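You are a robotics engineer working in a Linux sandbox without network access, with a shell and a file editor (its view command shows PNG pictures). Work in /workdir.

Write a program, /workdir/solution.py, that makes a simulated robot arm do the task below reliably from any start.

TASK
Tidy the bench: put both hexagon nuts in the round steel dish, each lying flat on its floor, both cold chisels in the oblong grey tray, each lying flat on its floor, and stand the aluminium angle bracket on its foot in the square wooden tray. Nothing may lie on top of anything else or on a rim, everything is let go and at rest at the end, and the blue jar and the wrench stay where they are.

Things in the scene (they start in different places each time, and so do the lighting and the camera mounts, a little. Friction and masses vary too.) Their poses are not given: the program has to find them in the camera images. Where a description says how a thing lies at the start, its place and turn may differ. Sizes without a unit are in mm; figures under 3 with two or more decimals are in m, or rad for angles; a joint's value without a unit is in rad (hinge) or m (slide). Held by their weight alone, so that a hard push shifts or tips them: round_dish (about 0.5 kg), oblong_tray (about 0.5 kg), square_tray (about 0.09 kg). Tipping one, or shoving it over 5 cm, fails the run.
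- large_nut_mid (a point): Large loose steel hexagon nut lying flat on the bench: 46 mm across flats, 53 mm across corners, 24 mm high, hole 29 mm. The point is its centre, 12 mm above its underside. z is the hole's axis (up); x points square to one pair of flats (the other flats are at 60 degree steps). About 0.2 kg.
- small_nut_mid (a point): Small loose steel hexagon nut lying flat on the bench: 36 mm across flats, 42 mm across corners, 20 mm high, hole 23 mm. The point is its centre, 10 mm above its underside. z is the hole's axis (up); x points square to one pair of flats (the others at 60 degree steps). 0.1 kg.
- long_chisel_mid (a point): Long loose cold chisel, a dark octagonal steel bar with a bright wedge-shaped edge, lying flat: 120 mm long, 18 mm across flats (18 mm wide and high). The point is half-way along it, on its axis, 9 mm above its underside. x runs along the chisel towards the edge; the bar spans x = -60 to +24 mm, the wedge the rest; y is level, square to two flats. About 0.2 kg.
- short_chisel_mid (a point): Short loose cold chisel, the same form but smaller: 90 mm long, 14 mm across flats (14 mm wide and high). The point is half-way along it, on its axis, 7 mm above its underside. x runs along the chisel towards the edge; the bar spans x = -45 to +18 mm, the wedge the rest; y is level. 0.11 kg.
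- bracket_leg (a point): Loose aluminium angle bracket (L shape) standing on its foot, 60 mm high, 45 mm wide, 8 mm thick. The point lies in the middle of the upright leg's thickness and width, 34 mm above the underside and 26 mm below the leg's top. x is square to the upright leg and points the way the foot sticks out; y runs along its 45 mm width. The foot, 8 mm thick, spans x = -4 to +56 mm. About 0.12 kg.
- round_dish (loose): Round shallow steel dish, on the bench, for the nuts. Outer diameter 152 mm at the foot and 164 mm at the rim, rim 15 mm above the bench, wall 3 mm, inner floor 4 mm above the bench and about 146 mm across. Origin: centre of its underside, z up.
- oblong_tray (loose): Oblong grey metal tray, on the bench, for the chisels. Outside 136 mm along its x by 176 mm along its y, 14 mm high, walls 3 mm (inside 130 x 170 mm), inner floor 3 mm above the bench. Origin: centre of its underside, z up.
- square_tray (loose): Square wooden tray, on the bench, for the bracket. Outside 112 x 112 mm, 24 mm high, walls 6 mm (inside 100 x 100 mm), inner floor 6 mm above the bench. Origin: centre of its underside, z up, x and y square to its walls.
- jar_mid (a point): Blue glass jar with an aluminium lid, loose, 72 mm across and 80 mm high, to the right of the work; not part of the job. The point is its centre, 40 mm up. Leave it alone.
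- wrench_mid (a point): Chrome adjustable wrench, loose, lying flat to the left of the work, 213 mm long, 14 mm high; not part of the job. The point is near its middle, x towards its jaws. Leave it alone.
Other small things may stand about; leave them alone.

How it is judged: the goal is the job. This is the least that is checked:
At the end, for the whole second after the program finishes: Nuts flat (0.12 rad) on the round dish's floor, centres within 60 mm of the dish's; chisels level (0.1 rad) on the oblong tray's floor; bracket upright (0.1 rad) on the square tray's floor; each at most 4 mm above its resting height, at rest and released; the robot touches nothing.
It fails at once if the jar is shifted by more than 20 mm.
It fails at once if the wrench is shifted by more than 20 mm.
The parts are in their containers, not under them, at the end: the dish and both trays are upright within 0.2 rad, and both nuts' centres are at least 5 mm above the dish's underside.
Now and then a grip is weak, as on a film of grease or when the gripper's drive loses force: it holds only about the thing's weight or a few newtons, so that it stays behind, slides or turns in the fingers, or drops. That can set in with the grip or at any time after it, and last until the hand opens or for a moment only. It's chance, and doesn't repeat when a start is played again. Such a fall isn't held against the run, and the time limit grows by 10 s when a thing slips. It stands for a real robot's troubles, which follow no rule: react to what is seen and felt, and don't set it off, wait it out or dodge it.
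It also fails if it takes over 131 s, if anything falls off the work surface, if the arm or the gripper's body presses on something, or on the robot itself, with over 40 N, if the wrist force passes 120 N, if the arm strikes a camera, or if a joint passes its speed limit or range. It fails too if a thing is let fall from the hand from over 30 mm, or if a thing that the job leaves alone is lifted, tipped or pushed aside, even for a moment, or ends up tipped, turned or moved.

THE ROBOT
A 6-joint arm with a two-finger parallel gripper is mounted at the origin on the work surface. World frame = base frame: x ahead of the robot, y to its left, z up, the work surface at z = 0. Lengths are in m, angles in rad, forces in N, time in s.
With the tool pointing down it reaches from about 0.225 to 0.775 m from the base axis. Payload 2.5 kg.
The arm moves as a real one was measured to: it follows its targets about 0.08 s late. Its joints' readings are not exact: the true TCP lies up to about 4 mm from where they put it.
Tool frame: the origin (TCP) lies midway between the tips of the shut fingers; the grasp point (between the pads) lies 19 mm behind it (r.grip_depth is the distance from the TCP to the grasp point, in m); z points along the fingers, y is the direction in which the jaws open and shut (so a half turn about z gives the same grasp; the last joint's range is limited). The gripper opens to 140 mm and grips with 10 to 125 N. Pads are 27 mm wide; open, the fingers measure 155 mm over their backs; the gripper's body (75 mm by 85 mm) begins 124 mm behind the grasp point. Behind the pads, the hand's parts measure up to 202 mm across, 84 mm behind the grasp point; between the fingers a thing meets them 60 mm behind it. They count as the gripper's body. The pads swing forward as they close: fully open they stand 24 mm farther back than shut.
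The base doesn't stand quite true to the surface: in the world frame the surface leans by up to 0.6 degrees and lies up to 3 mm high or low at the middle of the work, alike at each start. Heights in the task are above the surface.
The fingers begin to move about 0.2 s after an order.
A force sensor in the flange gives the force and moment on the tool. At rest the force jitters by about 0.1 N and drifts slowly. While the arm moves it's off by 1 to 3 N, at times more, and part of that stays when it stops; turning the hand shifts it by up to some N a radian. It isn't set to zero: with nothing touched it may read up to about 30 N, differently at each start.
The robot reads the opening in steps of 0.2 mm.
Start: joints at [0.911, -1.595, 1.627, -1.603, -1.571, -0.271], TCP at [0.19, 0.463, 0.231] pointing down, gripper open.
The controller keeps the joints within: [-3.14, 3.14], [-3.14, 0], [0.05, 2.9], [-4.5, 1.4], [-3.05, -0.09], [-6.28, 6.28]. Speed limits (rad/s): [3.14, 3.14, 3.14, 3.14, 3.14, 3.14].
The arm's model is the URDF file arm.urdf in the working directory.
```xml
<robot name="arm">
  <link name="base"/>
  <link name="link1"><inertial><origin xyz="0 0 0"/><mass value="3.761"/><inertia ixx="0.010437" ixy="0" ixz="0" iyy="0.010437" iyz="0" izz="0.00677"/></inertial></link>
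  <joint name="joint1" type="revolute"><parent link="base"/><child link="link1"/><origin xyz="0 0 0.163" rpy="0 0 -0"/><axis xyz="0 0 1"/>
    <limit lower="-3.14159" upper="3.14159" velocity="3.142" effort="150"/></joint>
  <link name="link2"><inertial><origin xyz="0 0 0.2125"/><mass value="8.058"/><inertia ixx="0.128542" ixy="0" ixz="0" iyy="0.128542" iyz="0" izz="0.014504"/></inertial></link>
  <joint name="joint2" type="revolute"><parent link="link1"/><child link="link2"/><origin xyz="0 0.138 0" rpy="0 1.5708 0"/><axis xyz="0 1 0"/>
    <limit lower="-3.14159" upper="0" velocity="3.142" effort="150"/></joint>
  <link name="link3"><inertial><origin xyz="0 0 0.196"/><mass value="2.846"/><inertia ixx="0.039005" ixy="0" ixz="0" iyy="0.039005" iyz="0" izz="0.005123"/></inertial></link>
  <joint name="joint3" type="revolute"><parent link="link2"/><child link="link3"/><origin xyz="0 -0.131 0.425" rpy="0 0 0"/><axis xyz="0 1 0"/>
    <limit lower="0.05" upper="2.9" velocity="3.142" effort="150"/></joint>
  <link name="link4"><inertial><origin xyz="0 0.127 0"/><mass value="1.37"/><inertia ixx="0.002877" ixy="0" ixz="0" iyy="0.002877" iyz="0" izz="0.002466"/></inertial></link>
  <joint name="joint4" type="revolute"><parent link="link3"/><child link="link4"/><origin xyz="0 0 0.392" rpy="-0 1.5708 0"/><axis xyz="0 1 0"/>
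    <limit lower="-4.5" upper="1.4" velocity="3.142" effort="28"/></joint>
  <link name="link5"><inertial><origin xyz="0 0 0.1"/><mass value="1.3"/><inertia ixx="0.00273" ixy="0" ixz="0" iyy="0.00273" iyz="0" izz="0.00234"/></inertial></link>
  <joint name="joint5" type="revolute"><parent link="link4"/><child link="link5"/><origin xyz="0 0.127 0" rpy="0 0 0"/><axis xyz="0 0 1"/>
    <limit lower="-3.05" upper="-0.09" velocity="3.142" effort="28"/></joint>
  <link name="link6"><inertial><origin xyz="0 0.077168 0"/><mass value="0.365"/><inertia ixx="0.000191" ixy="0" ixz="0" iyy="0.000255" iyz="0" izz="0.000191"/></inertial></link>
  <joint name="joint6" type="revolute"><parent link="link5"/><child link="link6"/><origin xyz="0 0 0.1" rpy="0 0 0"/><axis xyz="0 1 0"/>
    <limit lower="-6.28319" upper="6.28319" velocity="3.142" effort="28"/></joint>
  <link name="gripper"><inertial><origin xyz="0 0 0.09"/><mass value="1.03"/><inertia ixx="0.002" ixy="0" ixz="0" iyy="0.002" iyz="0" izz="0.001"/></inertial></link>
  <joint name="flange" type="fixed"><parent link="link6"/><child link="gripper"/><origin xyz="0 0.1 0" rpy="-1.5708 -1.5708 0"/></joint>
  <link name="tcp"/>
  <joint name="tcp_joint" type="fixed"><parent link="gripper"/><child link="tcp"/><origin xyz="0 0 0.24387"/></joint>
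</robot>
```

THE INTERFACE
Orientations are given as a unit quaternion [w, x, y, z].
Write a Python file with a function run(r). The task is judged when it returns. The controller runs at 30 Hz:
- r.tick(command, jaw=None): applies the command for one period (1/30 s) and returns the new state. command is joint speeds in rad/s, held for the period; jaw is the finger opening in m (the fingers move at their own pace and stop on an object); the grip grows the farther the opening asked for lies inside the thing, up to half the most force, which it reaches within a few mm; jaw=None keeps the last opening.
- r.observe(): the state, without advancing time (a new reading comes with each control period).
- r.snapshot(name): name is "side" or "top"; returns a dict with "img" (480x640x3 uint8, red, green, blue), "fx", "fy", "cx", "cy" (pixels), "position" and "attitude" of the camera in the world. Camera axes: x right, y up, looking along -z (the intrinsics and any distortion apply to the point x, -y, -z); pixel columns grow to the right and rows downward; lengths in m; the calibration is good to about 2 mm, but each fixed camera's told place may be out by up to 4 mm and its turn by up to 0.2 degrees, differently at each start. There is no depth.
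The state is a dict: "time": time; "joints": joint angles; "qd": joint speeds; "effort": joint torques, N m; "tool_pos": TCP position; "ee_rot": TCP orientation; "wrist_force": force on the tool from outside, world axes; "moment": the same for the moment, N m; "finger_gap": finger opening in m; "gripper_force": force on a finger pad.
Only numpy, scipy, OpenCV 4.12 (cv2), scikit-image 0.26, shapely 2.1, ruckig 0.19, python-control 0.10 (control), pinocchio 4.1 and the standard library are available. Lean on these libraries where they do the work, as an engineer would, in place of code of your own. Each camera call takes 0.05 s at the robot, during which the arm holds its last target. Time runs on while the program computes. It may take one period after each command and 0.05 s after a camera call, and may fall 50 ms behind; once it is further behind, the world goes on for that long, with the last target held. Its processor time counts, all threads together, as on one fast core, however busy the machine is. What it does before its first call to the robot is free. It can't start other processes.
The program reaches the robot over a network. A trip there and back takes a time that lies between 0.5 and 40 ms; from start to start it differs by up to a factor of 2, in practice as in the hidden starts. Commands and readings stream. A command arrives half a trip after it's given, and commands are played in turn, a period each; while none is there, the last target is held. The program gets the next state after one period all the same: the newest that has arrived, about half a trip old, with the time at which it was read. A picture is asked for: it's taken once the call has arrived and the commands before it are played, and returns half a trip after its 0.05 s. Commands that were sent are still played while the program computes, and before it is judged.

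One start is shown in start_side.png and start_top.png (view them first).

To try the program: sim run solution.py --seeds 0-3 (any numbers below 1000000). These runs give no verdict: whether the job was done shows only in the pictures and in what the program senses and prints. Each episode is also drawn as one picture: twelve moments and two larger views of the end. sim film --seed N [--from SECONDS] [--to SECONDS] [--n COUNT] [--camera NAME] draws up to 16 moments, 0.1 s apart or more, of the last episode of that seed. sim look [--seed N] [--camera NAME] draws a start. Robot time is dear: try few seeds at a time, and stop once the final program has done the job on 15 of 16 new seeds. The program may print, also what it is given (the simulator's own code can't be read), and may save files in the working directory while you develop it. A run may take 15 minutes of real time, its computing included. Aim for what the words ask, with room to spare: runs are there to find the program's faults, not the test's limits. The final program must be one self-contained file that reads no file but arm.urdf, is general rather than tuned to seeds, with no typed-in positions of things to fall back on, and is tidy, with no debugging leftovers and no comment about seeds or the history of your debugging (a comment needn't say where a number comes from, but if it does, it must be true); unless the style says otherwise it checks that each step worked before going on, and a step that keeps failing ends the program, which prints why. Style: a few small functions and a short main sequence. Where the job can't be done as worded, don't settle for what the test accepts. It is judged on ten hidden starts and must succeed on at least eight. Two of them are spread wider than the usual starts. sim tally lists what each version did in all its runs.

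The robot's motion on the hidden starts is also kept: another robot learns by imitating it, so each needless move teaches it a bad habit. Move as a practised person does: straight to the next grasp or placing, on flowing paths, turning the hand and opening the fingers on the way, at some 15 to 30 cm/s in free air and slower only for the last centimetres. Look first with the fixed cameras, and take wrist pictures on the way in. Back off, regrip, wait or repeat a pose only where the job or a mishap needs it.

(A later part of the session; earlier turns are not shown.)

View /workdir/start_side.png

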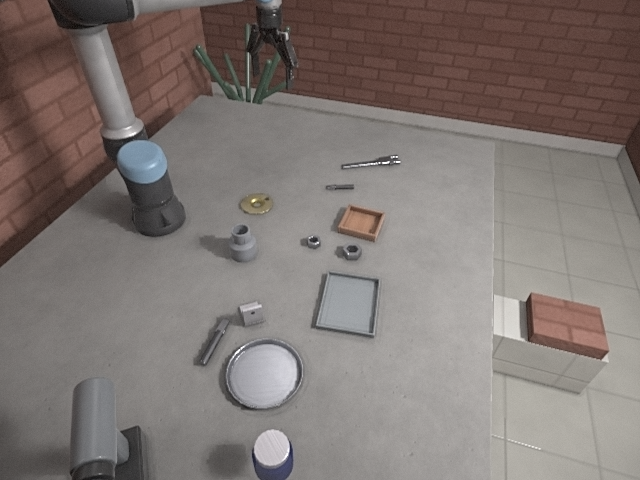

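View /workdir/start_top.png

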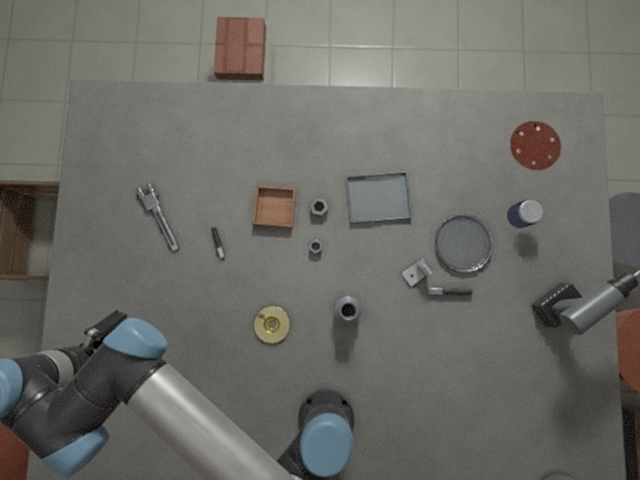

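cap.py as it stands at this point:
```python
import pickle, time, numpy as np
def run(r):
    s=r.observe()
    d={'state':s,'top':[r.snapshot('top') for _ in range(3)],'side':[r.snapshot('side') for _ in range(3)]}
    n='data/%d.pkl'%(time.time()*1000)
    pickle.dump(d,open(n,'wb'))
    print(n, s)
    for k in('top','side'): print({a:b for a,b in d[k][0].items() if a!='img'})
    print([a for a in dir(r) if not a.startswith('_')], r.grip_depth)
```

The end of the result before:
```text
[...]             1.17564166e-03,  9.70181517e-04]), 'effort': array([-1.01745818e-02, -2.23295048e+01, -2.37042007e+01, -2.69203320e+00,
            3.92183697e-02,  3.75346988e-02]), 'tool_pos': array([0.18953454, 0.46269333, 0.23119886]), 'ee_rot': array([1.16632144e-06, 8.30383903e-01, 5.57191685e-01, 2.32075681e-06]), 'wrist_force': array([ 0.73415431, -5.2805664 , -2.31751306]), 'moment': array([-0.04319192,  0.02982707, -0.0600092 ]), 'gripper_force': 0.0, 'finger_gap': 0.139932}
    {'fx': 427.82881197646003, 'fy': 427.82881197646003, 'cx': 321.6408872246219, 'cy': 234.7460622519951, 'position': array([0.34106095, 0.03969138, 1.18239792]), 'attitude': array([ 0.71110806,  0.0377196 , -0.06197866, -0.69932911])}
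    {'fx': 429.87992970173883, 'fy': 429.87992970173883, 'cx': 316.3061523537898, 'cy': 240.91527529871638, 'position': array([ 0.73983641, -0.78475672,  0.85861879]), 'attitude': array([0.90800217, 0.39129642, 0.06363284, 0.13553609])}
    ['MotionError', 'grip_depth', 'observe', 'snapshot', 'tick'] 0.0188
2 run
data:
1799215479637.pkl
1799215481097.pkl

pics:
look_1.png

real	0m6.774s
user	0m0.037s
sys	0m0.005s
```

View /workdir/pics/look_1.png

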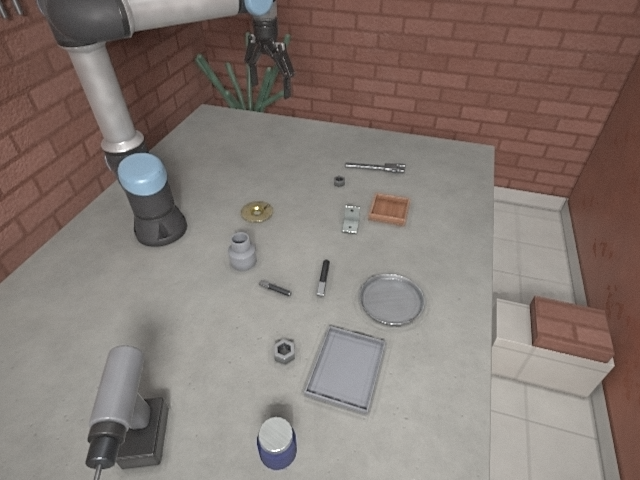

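```bash
cd /workdir; mv data/1799215481097.pkl data/s0.pkl; mv data/1799215479637.pkl data/s1.pkl; cat > cap.py <<'E'
import pickle, numpy as np
def run(r):
    s=r.observe()
    d={'state':s,'top':[r.snapshot('top') for _ in range(3)],'side':[r.snapshot('side') for _ in range(3)]}
    n='data/t%d.pkl'%(d['top'][0]['position'][0]*1e9)
    pickle.dump(d,open(n,'wb'))
    print(n)
E
cat > grab.sh <<'E'
sim run cap.py --seeds $1 | awk '/^seed/{s=$2; sub(":","",s)} /data\/t/{print "mv "$1" data/s"s".pkl"}' | sh
E
sh grab.sh 2-23; ls data
cat > mont.py <<'E'
import pickle,cv2,numpy as np,sys
cam=sys.argv[1]; a=int(sys.argv[2])
ims=[]
for s in range(a,a+12):
    d=pickle.load(open(f'data/s{s}.pkl','rb'))
    im=np.mean([x['img'] for x in d[cam]],0).astype(np.uint8)[...,::-1]
    im=im[100:400,90:590] if cam=='top' else im[130:480,100:520]
    im=cv2.resize(im,None,fx=1.3,fy=1.3,interpolation=cv2.INTER_CUBIC)
    cv2.putText(im,str(s),(5,25),0,.8,(0,255,255),2);ims.append(im)
cv2.imwrite(f'pics/m_{cam}{a}.png',np.vstack([np.hstack(ims[i:i+3]) for i in range(0,12,3)]))
E
python3 mont.py top 0;python3 mont.py top 12; python3 mont.py side 0
```

View /workdir/pics/m_top0.png

View /workdir/pics/m_top12.png

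View /workdir/pics/m_side0.png

```text
s0.pkl
s1.pkl
s10.pkl
s11.pkl
s12.pkl
s13.pkl
s14.pkl
s15.pkl
s16.pkl
s17.pkl
s18.pkl
s19.pkl
s2.pkl
s20.pkl
s21.pkl
s22.pkl
s23.pkl
s3.pkl
s4.pkl
s5.pkl
s6.pkl
s7.pkl
s8.pkl
s9.pkl
```

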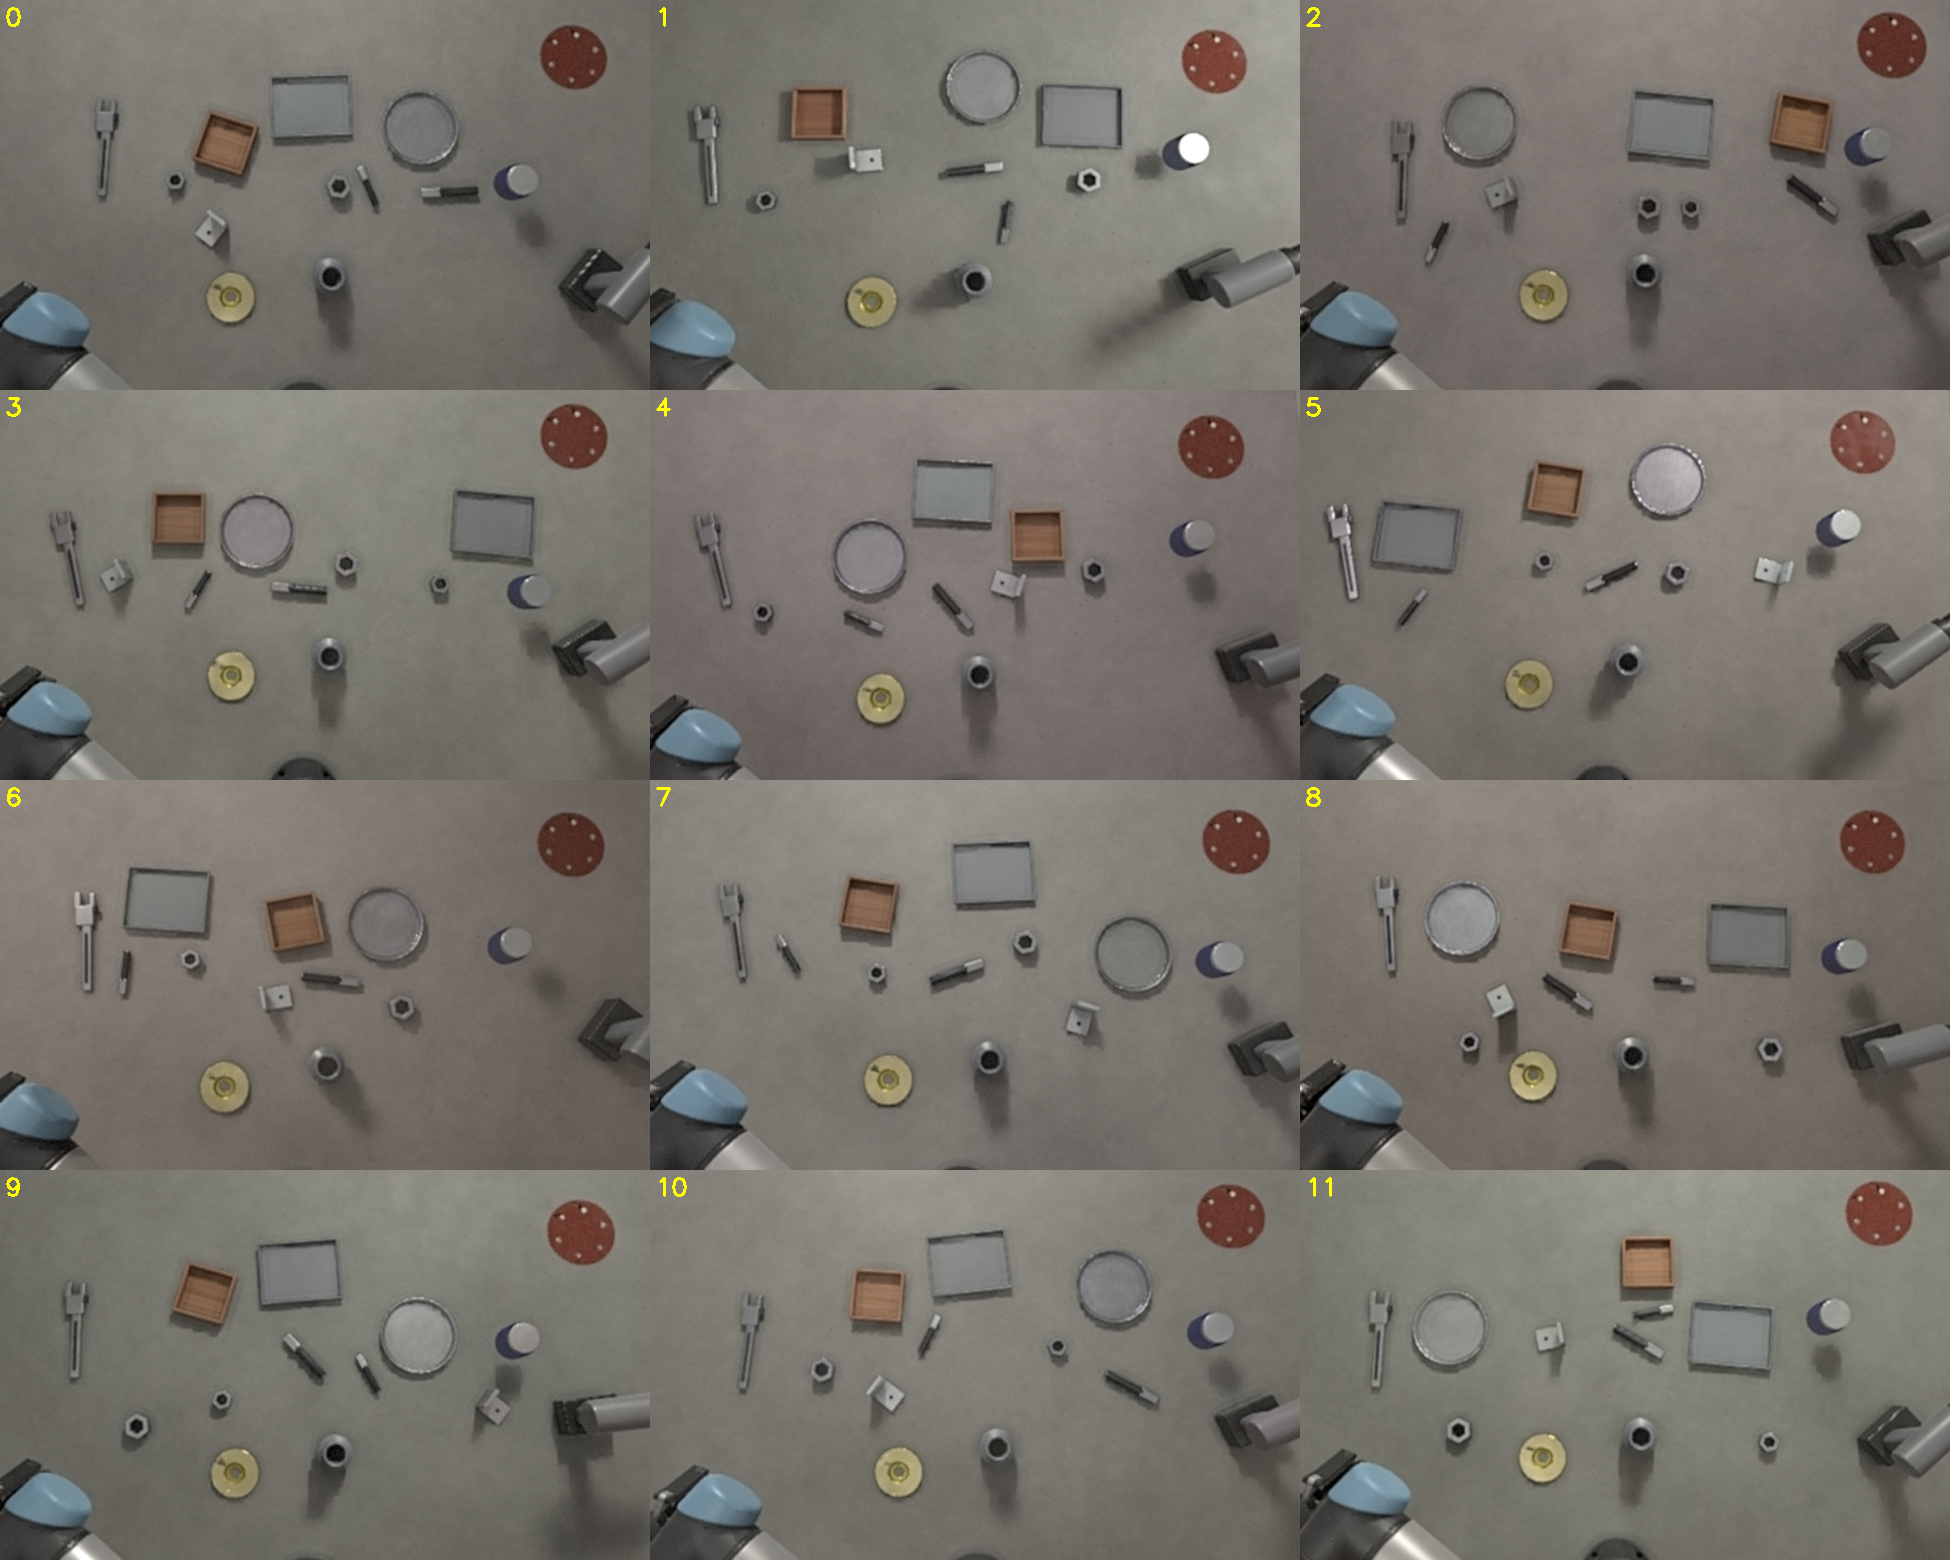

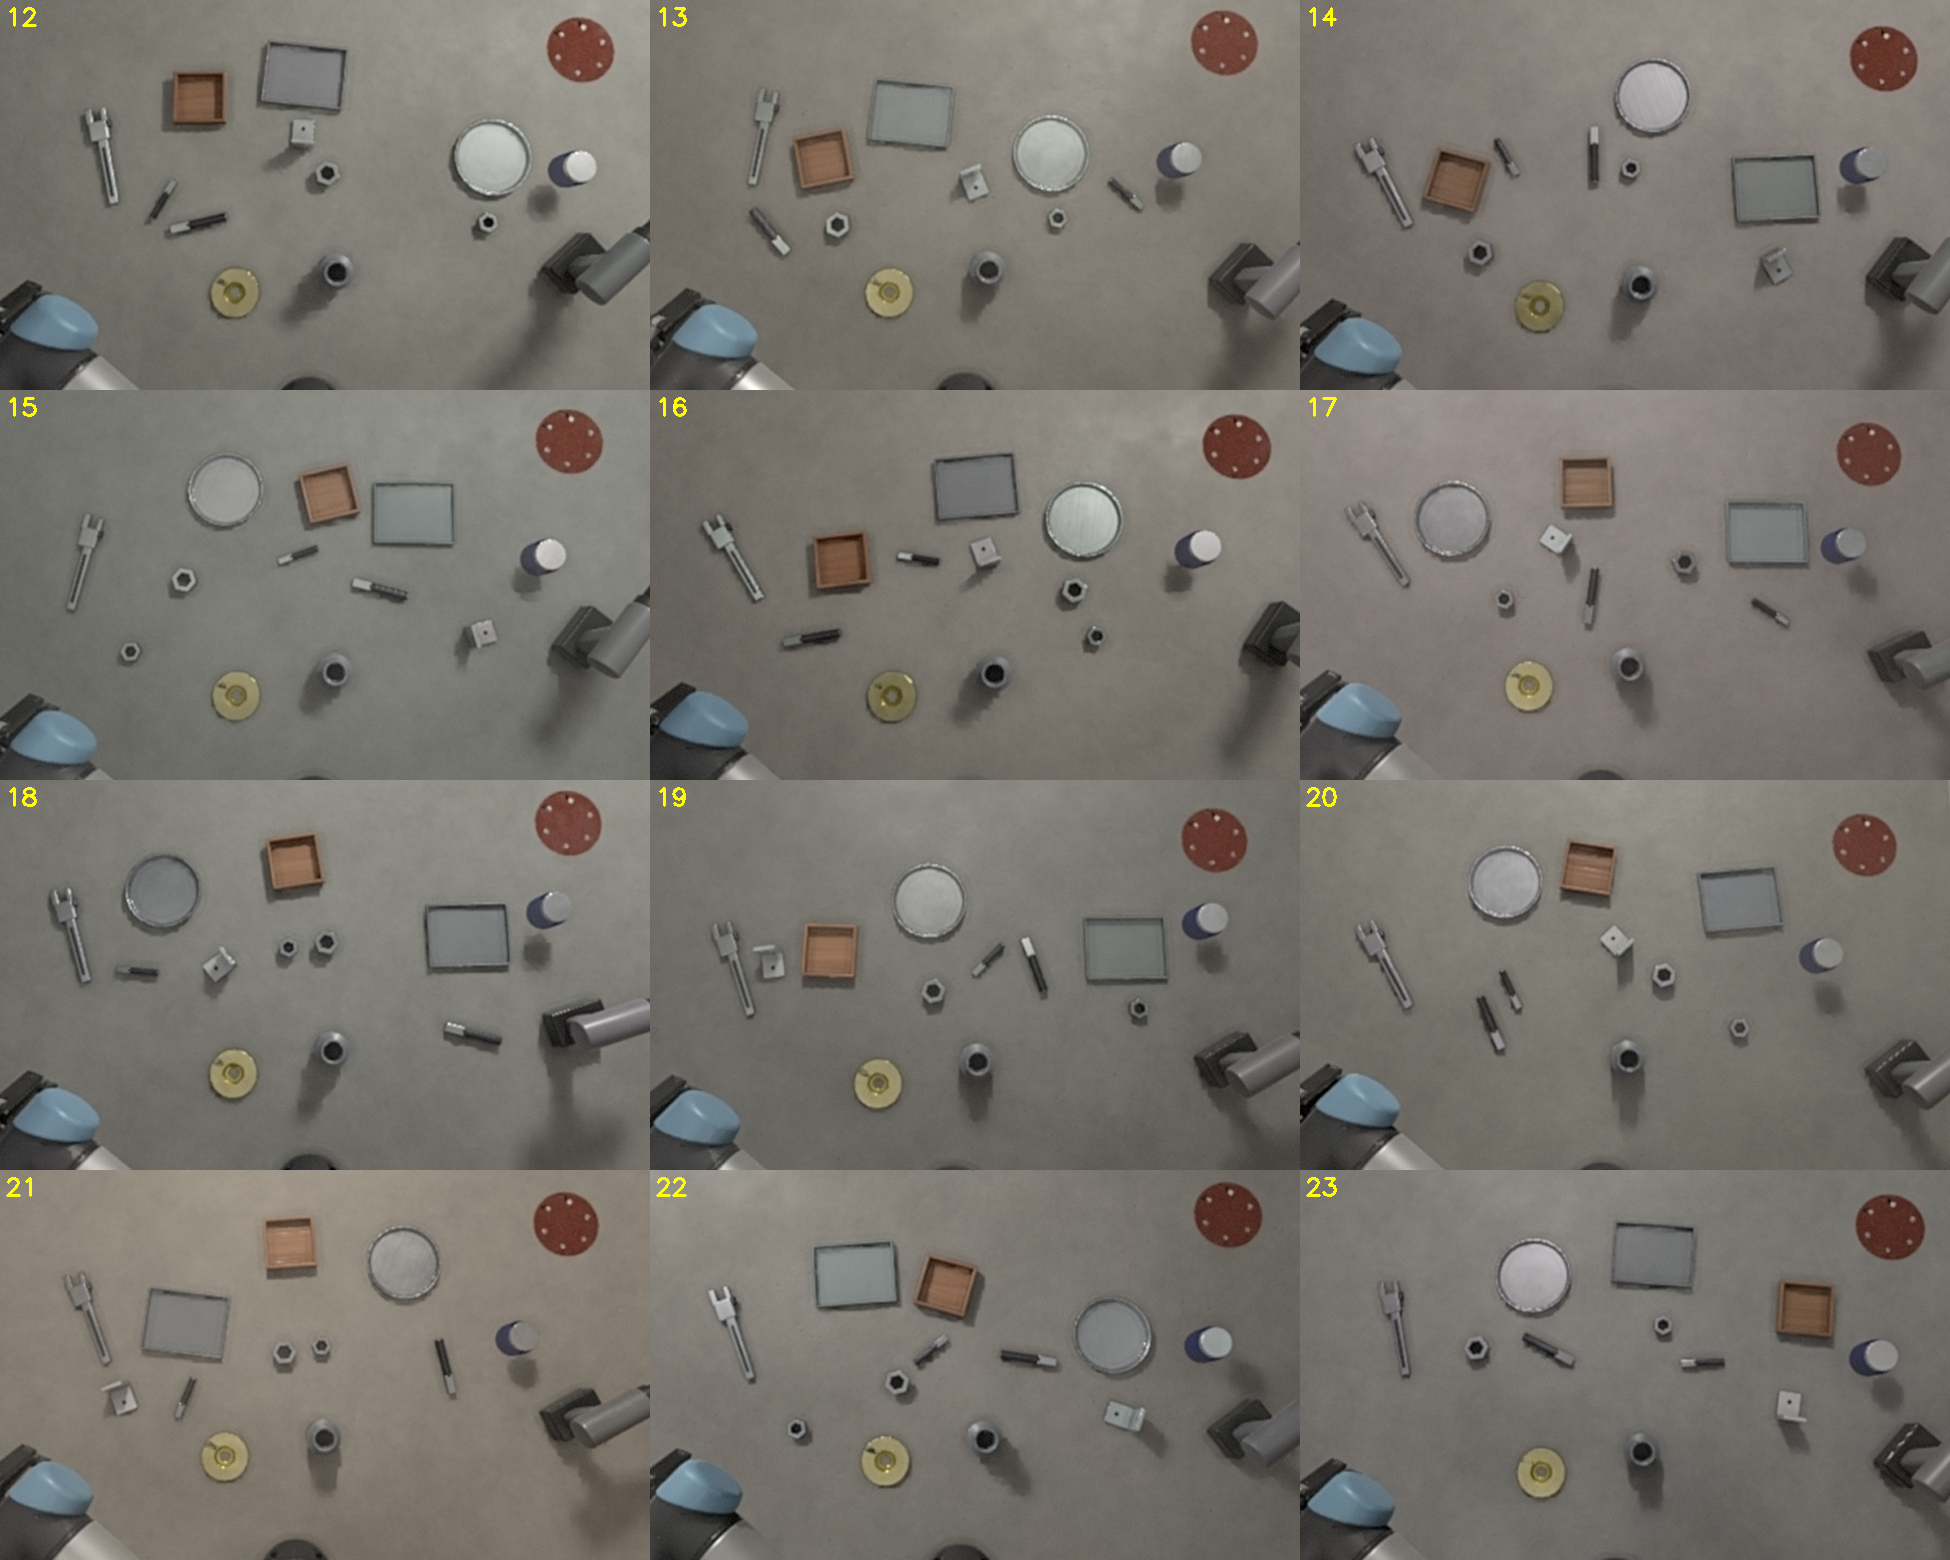

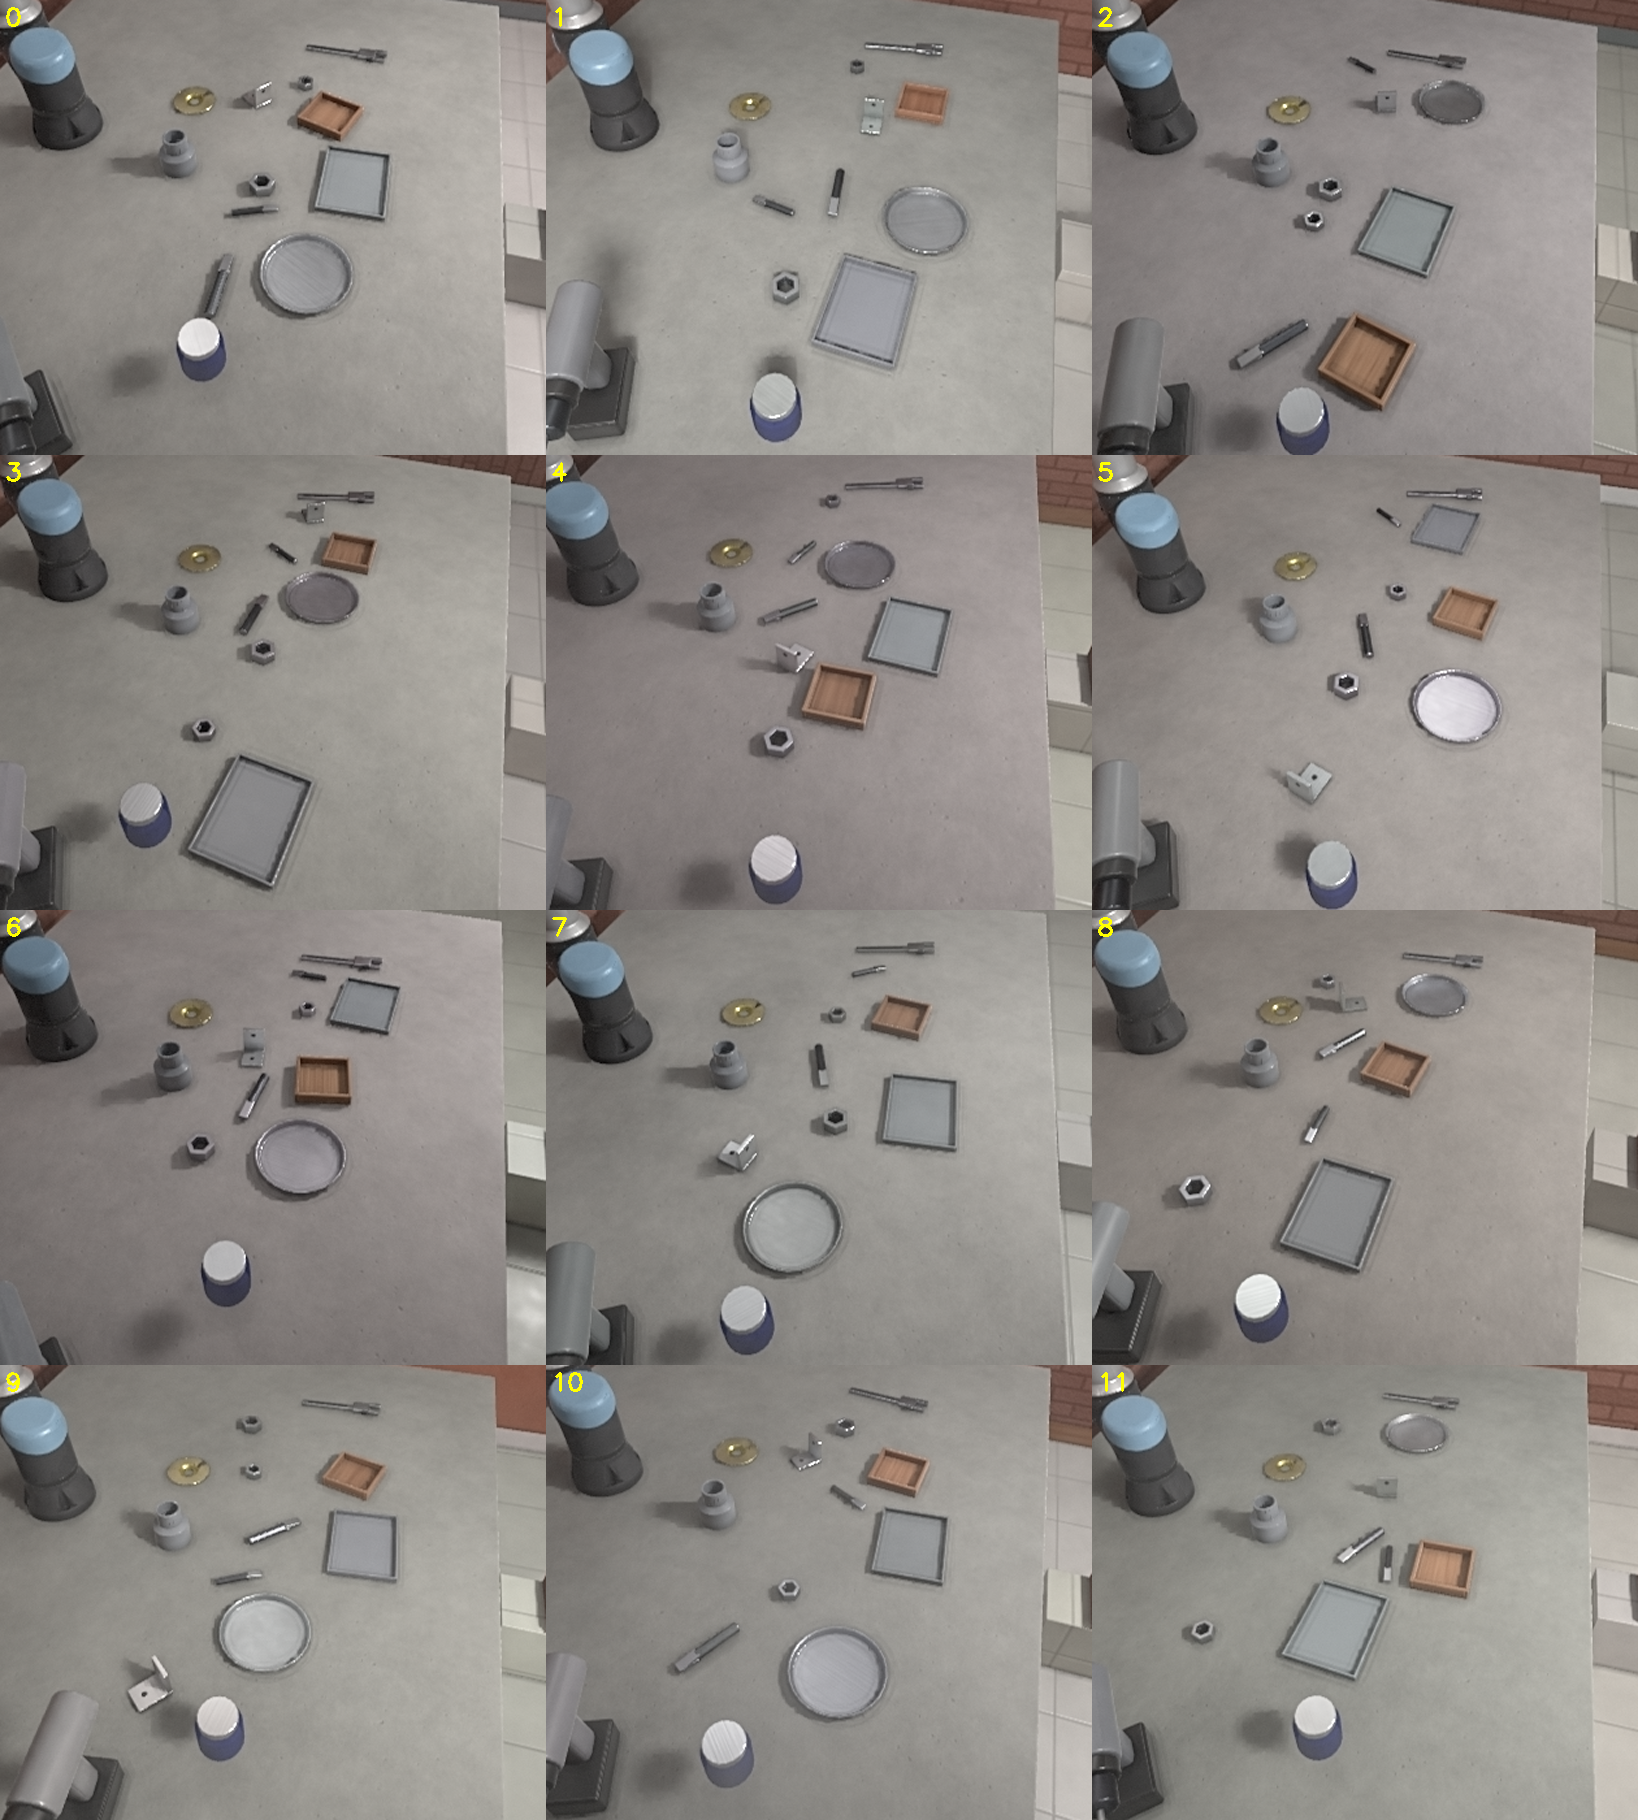

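```bash
cd /workdir; cat > z.py <<'E'
import pickle,cv2,numpy as np
from scipy.spatial.transform import Rotation as R
def ortho(c,img,z,res=0.001):
    X,Y=np.meshgrid(np.arange(.78,.2,-res),np.arange(.65,-.75,-res),indexing='ij')
    P=np.stack([X,Y,X*0+z],-1)-c['position']
    p=P@R.from_quat(c['attitude'],scalar_first=True).as_matrix()
    return cv2.remap(img,(c['cx']+c['fx']*p[...,0]/-p[...,2]).astype('f'),(c['cy']+c['fy']*p[...,1]/p[...,2]).astype('f'),cv2.INTER_CUBIC)
for s in (11,2):
  d=pickle.load(open(f'data/s{s}.pkl','rb'))
  o=[]
  for k in('top','side'):
    a=np.array([x['img'] for x in d[k]],float); print(k,a.std(0,ddof=1).mean(), [x['position'] for x in d[k]])
    o.append(ortho(d[k][0],a.mean(0),0.01))
  o.append(ortho(d['top'][0],d['top'][0]['img'],0.01))
  cv2.imwrite(f'pics/o{s}.png',np.clip(np.vstack(o)[...,::-1]*1.3,0,255))
E
python3 z.py
```

View /workdir/pics/o11.png

View /workdir/pics/o2.png

```text
top 2.0996095197991815 [array([0.35253517, 0.02124365, 1.21592574]), array([0.35253517, 0.02124365, 1.21592574]), array([0.35253517, 0.02124365, 1.21592574])]
side 1.7200588614529322 [array([ 0.73947116, -0.79606142,  0.86534495]), array([ 0.73947116, -0.79606142,  0.86534495]), array([ 0.73947116, -0.79606142,  0.86534495])]
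top 2.2963854556188568 [array([0.33712477, 0.01198223, 1.18163775]), array([0.33712477, 0.01198223, 1.18163775]), array([0.33712477, 0.01198223, 1.18163775])]
side 1.8193727296758226 [array([ 0.72429848, -0.77501726,  0.86634287]), array([ 0.72429848, -0.77501726,  0.86634287]), array([ 0.72429848, -0.77501726,  0.86634287])]
[ WARN:0@0.824] global loadsave.cpp:1063 imwrite_ Unsupported depth image for selected encoder is fallbacked to CV_8U.
```

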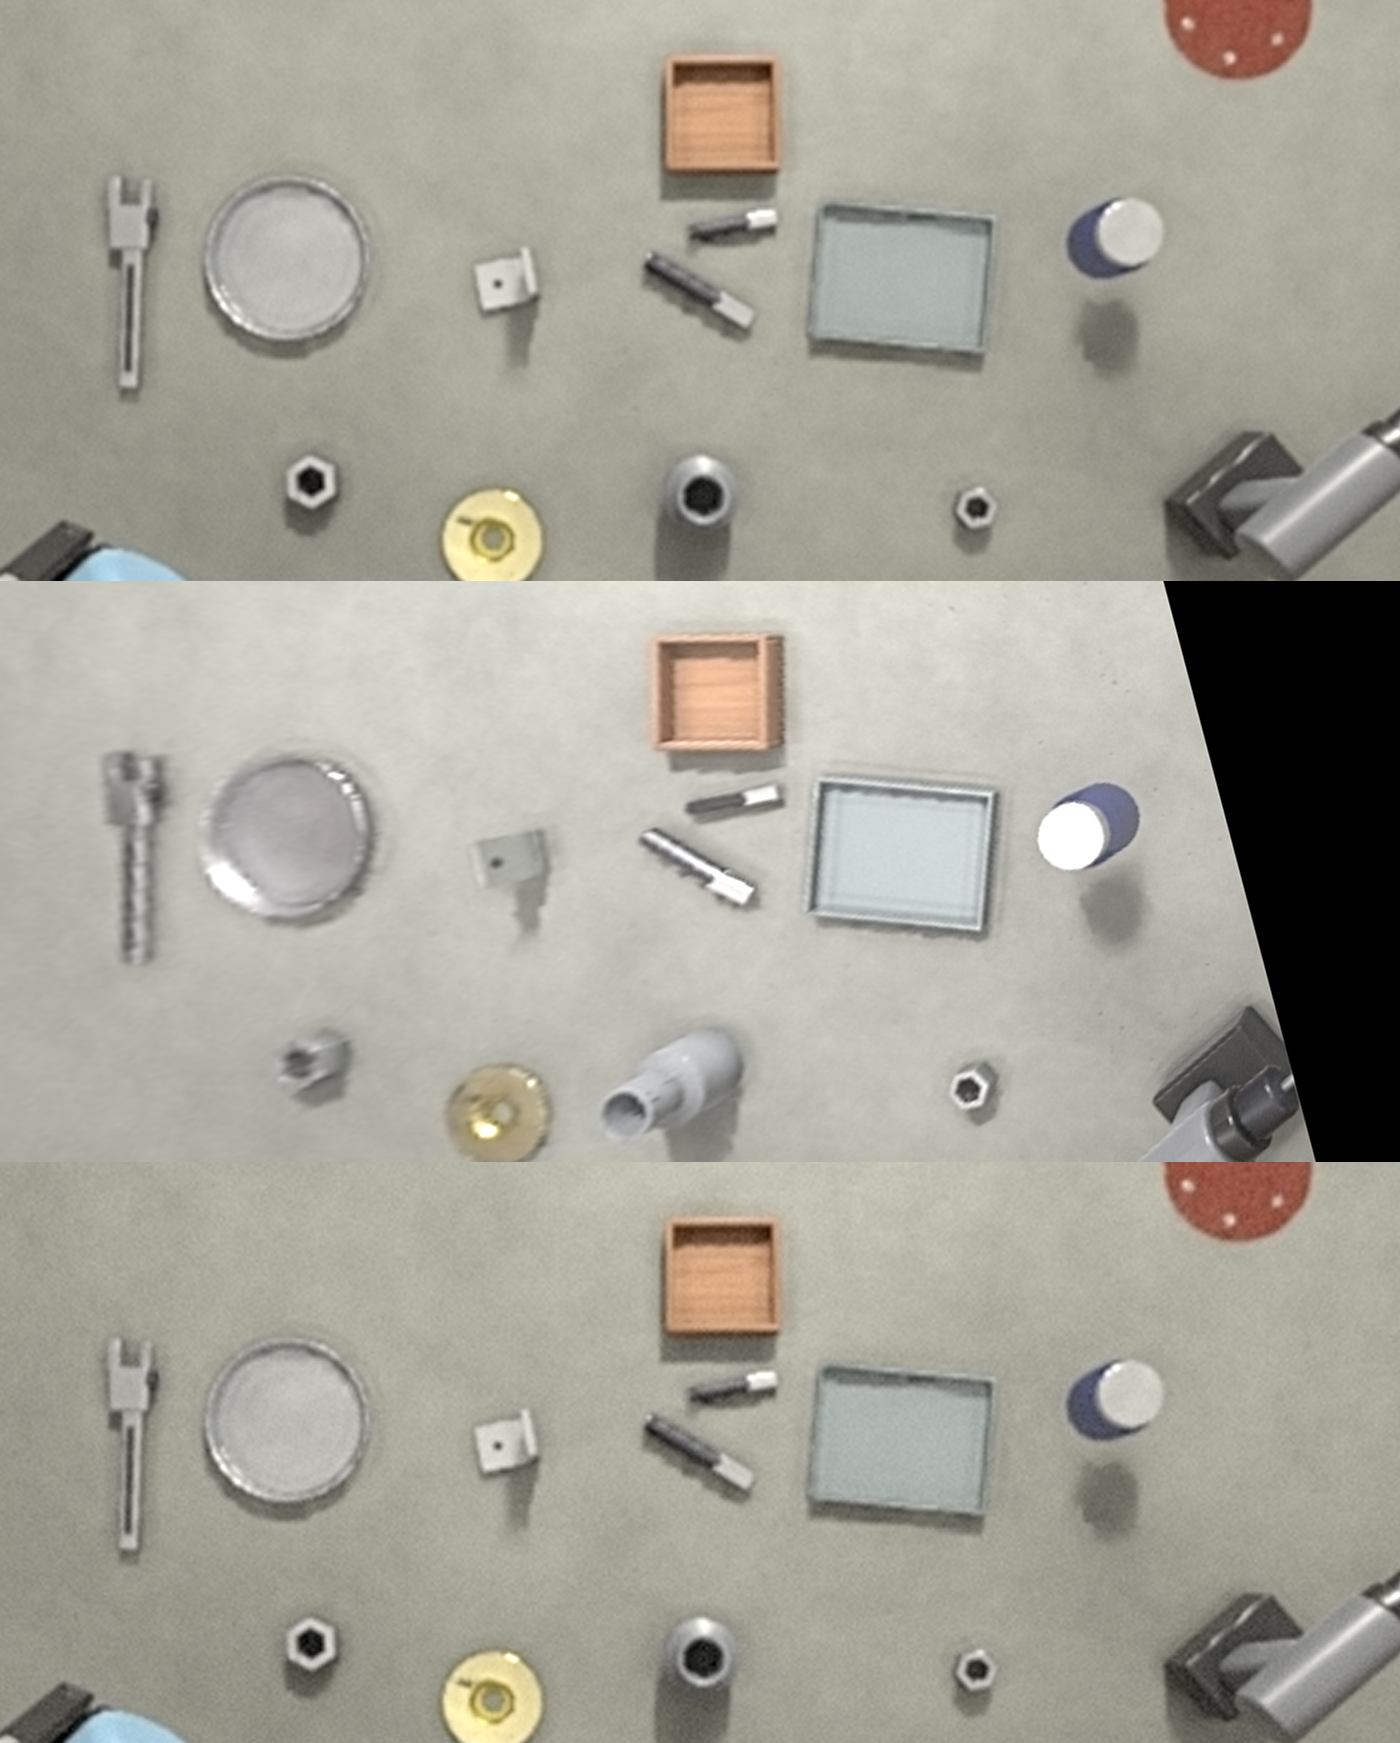

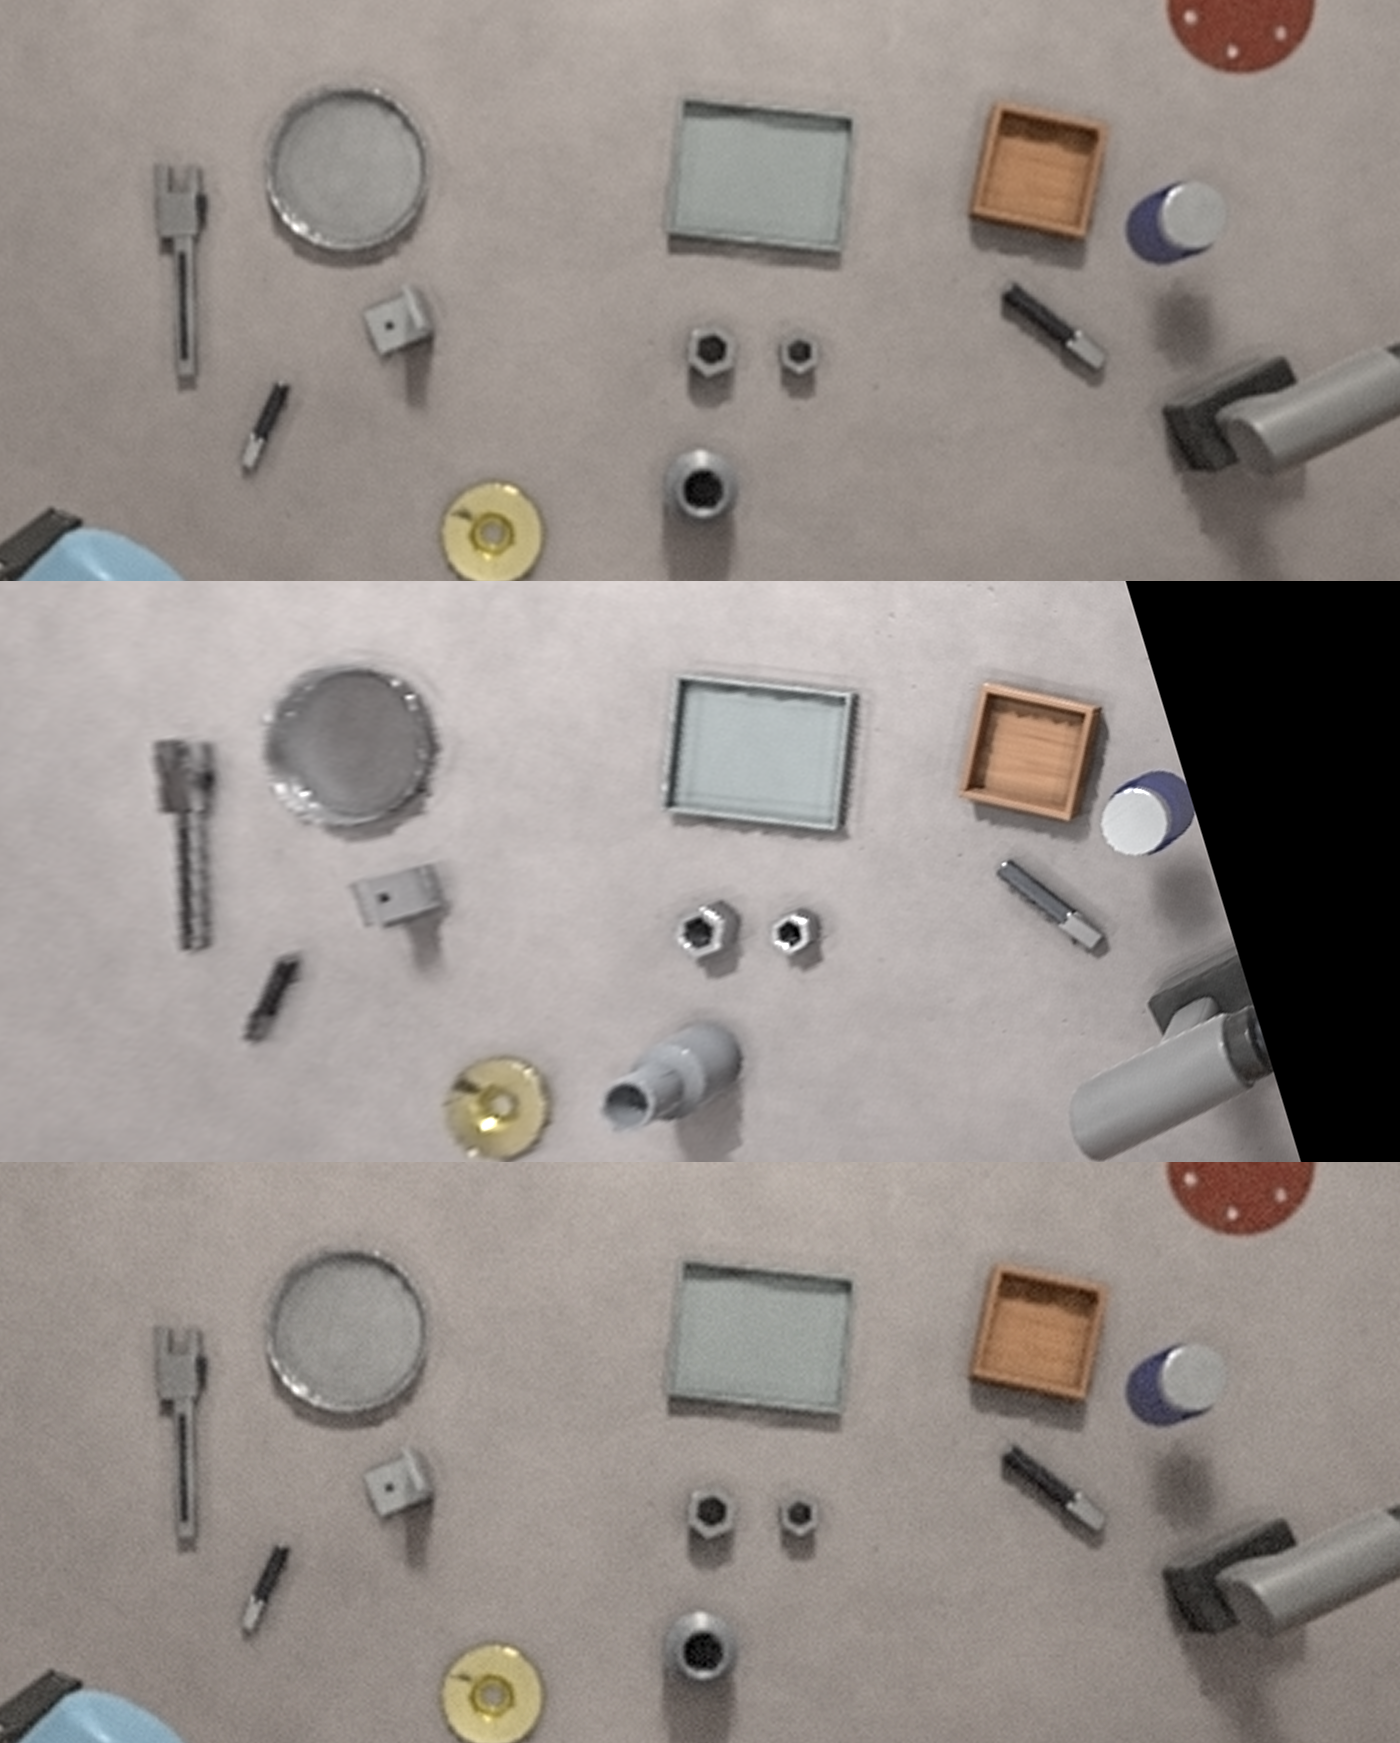

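```bash
cd /workdir; cat > probe.py <<'E'
import pickle, numpy as np, pinocchio as pin
from scipy.spatial.transform import Rotation as Rot
M=pin.buildModelFromUrdf('arm.urdf');D=M.createData();F=M.getFrameId('tcp')
def ik(q,p):
    R=Rot.from_euler('z',p[3]).as_matrix()@np.diag([1.,-1,-1])
    for _ in range(3):
        J=pin.computeFrameJacobian(M,D,q,F,pin.LOCAL_WORLD_ALIGNED);pin.framesForwardKinematics(M,D,q);T=D.oMf[F]
        q=q+np.linalg.solve(J,np.r_[p[:3]-T.translation,pin.log3(R@T.rotation.T)])
    return q
def run(r):
    s=r.observe();S={'q':s['joints'].copy(),'p':np.r_[s['tool_pos'],1.182]};log=[];pics=[]
    key=r.snapshot('top')['position'][0]
    def step(p,jaw=None):
        q=ik(S['q'],p);s=r.tick((q-S['q'])*30,jaw);S['q']=q;S['p']=np.array(p);log.append((np.array(p),jaw,s));return s
    def go(ws,jaw=None):
        P=[S['p']]
        for w,v in ws:
            w=np.array(w);n=int(max(np.linalg.norm((w-P[-1])[:3])/v,abs(w[3]-P[-1][3])/1.5)*30)+1;P+=list(np.linspace(P[-1],w,n+1)[1:])
        k=np.hanning(15);k/=k.sum();P=np.pad(P,((14,14),(0,0)),'edge')
        for p in np.stack([np.convolve(c,k,'valid') for c in P.T],1): s=step(p,jaw)
        return s
    Y=np.pi/2
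    for (x,y),jaw,v in [((.30,.46),.036,.01),((.38,.25),.036,.01),((.68,.17),.036,.01),((.72,-.2),.036,.01),((.36,-.37),.036,.02),((.36,-.25),.036,.01),((.36,-.25),.07,.01),((.36,-.25),.014,.01)]:
        p=S['p'];h=.1 if np.hypot(p[0]-x,p[1]-y)>.01 else .012
        go([((p[0],p[1],max(h,p[2]),p[3]),.2),((x,y,h,Y),.3),((x,y,.010,Y),.2)],jaw)
        for _ in range(4): s=step(S['p'])
        f0=s['wrist_force'][2]
        while s['wrist_force'][2]-f0<4 and S['p'][2]>-.025: s=step(S['p']-[0,0,v/30,0])
        z=s['tool_pos'][2];fs=[s['wrist_force'][2]-f0]
        for _ in range(6): s=step(S['p']);fs.append(s['wrist_force'][2]-f0)
        print(x,y,'gap',round(s['finger_gap'],4),'z',round(z*1e3,2),'cmd',round(S['p'][2]*1e3,2),'err',np.round((s['tool_pos']-S['p'][:3])*1e3,2),np.round(fs,1))
        pics.append((r.snapshot('top'),r.snapshot('side'),s))
    pickle.dump((log,pics),open('data/probe%d.pkl'%(key*1e4),'wb'))
E
sim run probe.py --seeds 11;sim run probe.py --seeds 2; ls data/p* pics
```

```text
seed 11: ran (29.69 s)
  peaks (forces smoothed over 0.04 s; joint_speed as a share of its limit): {'wrist_N': 50.41, 'joint_speed': 0.29}
  printed:
    0.3 0.46 gap 0.036 z -5.03 cmd -6.0 err [0.13 0.1  0.93] [14.6 20.6 22.  21.6 21.  21.1 20.5]
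    0.38 0.25 gap 0.036 z -3.78 cmd -4.67 err [0.24 0.05 0.85] [16.5 26.  28.3 28.1 27.4 27.3 27.1]
    0.68 0.17 gap 0.036 z -3.07 cmd -4.0 err [0.14 0.01 0.89] [ 7.4 11.5 12.9 12.6 12.5 12.1 12.1]
    0.72 -0.2 gap 0.036 z -0.08 cmd -1.0 err [ 0.11 -0.03  0.88] [ 5.1  9.1 10.2 10.  10.   9.9  9.6]
    0.36 -0.37 gap 0.036 z 1.15 cmd -0.67 err [ 0.13 -0.16  1.74] [33.2 45.3 47.8 46.4 45.7 45.  44.9]
    0.36 -0.25 gap 0.036 z 0.15 cmd -0.67 err [ 0.09 -0.09  0.76] [15.7 26.1 28.8 28.6 28.1 27.7 27.2]
    0.36 -0.25 gap 0.07 z -3.52 cmd -4.33 err [ 0.08 -0.12  0.76] [16.1 27.4 29.9 29.5 28.3 28.2 28.1]
    0.36 -0.25 gap 0.014 z 0.91 cmd 0.0 err [ 0.12 -0.1   0.86] [21.6 31.  33.2 32.5 31.7 31.7 31. ]
seed 11 drawn, picture: /workdir/pics/film_25_11.png
1 run
seed 2: ran (29.69 s)
  peaks (forces smoothed over 0.04 s; joint_speed as a share of its limit): {'wrist_N': 50.38, 'joint_speed': 0.29}
  printed:
    0.3 0.46 gap 0.036 z -5.03 cmd -6.0 err [0.13 0.1  0.93] [15.5 21.1 22.6 22.3 21.8 21.6 21.1]
    0.38 0.25 gap 0.036 z -3.78 cmd -4.67 err [0.24 0.05 0.85] [16.9 26.4 28.7 28.4 27.9 27.3 27.1]
    0.68 0.17 gap 0.036 z -3.07 cmd -4.0 err [0.15 0.01 0.9 ] [ 7.5 11.5 12.5 12.6 12.5 12.1 12.3]
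    0.72 -0.2 gap 0.036 z -0.08 cmd -1.0 err [ 0.12 -0.03  0.88] [ 5.1  8.7 10.  10.1  9.9 10.   9.6]
    0.36 -0.37 gap 0.036 z 1.15 cmd -0.67 err [ 0.14 -0.17  1.75] [33.4 45.3 47.6 46.7 45.6 44.9 45. ]
    0.36 -0.25 gap 0.036 z 0.16 cmd -0.67 err [ 0.09 -0.1   0.76] [15.9 26.7 29.2 28.9 27.9 27.6 27.5]
    0.36 -0.25 gap 0.07 z -3.52 cmd -4.33 err [ 0.08 -0.11  0.75] [15.8 27.1 29.5 29.4 28.3 28.  28. ]
    0.36 -0.25 gap 0.014 z 0.91 cmd 0.0 err [ 0.12 -0.1   0.86] [20.7 30.1 32.1 32.  31.5 31.1 30.8]
seed 2 drawn, picture: /workdir/pics/film_26_2.png
1 run
data/probe3371.pkl
data/probe3525.pkl

pics:
film_25_11.png
film_26_2.png
look_1.png
m_side0.png
m_top0.png
m_top12.png
o11.png
o2.png
```

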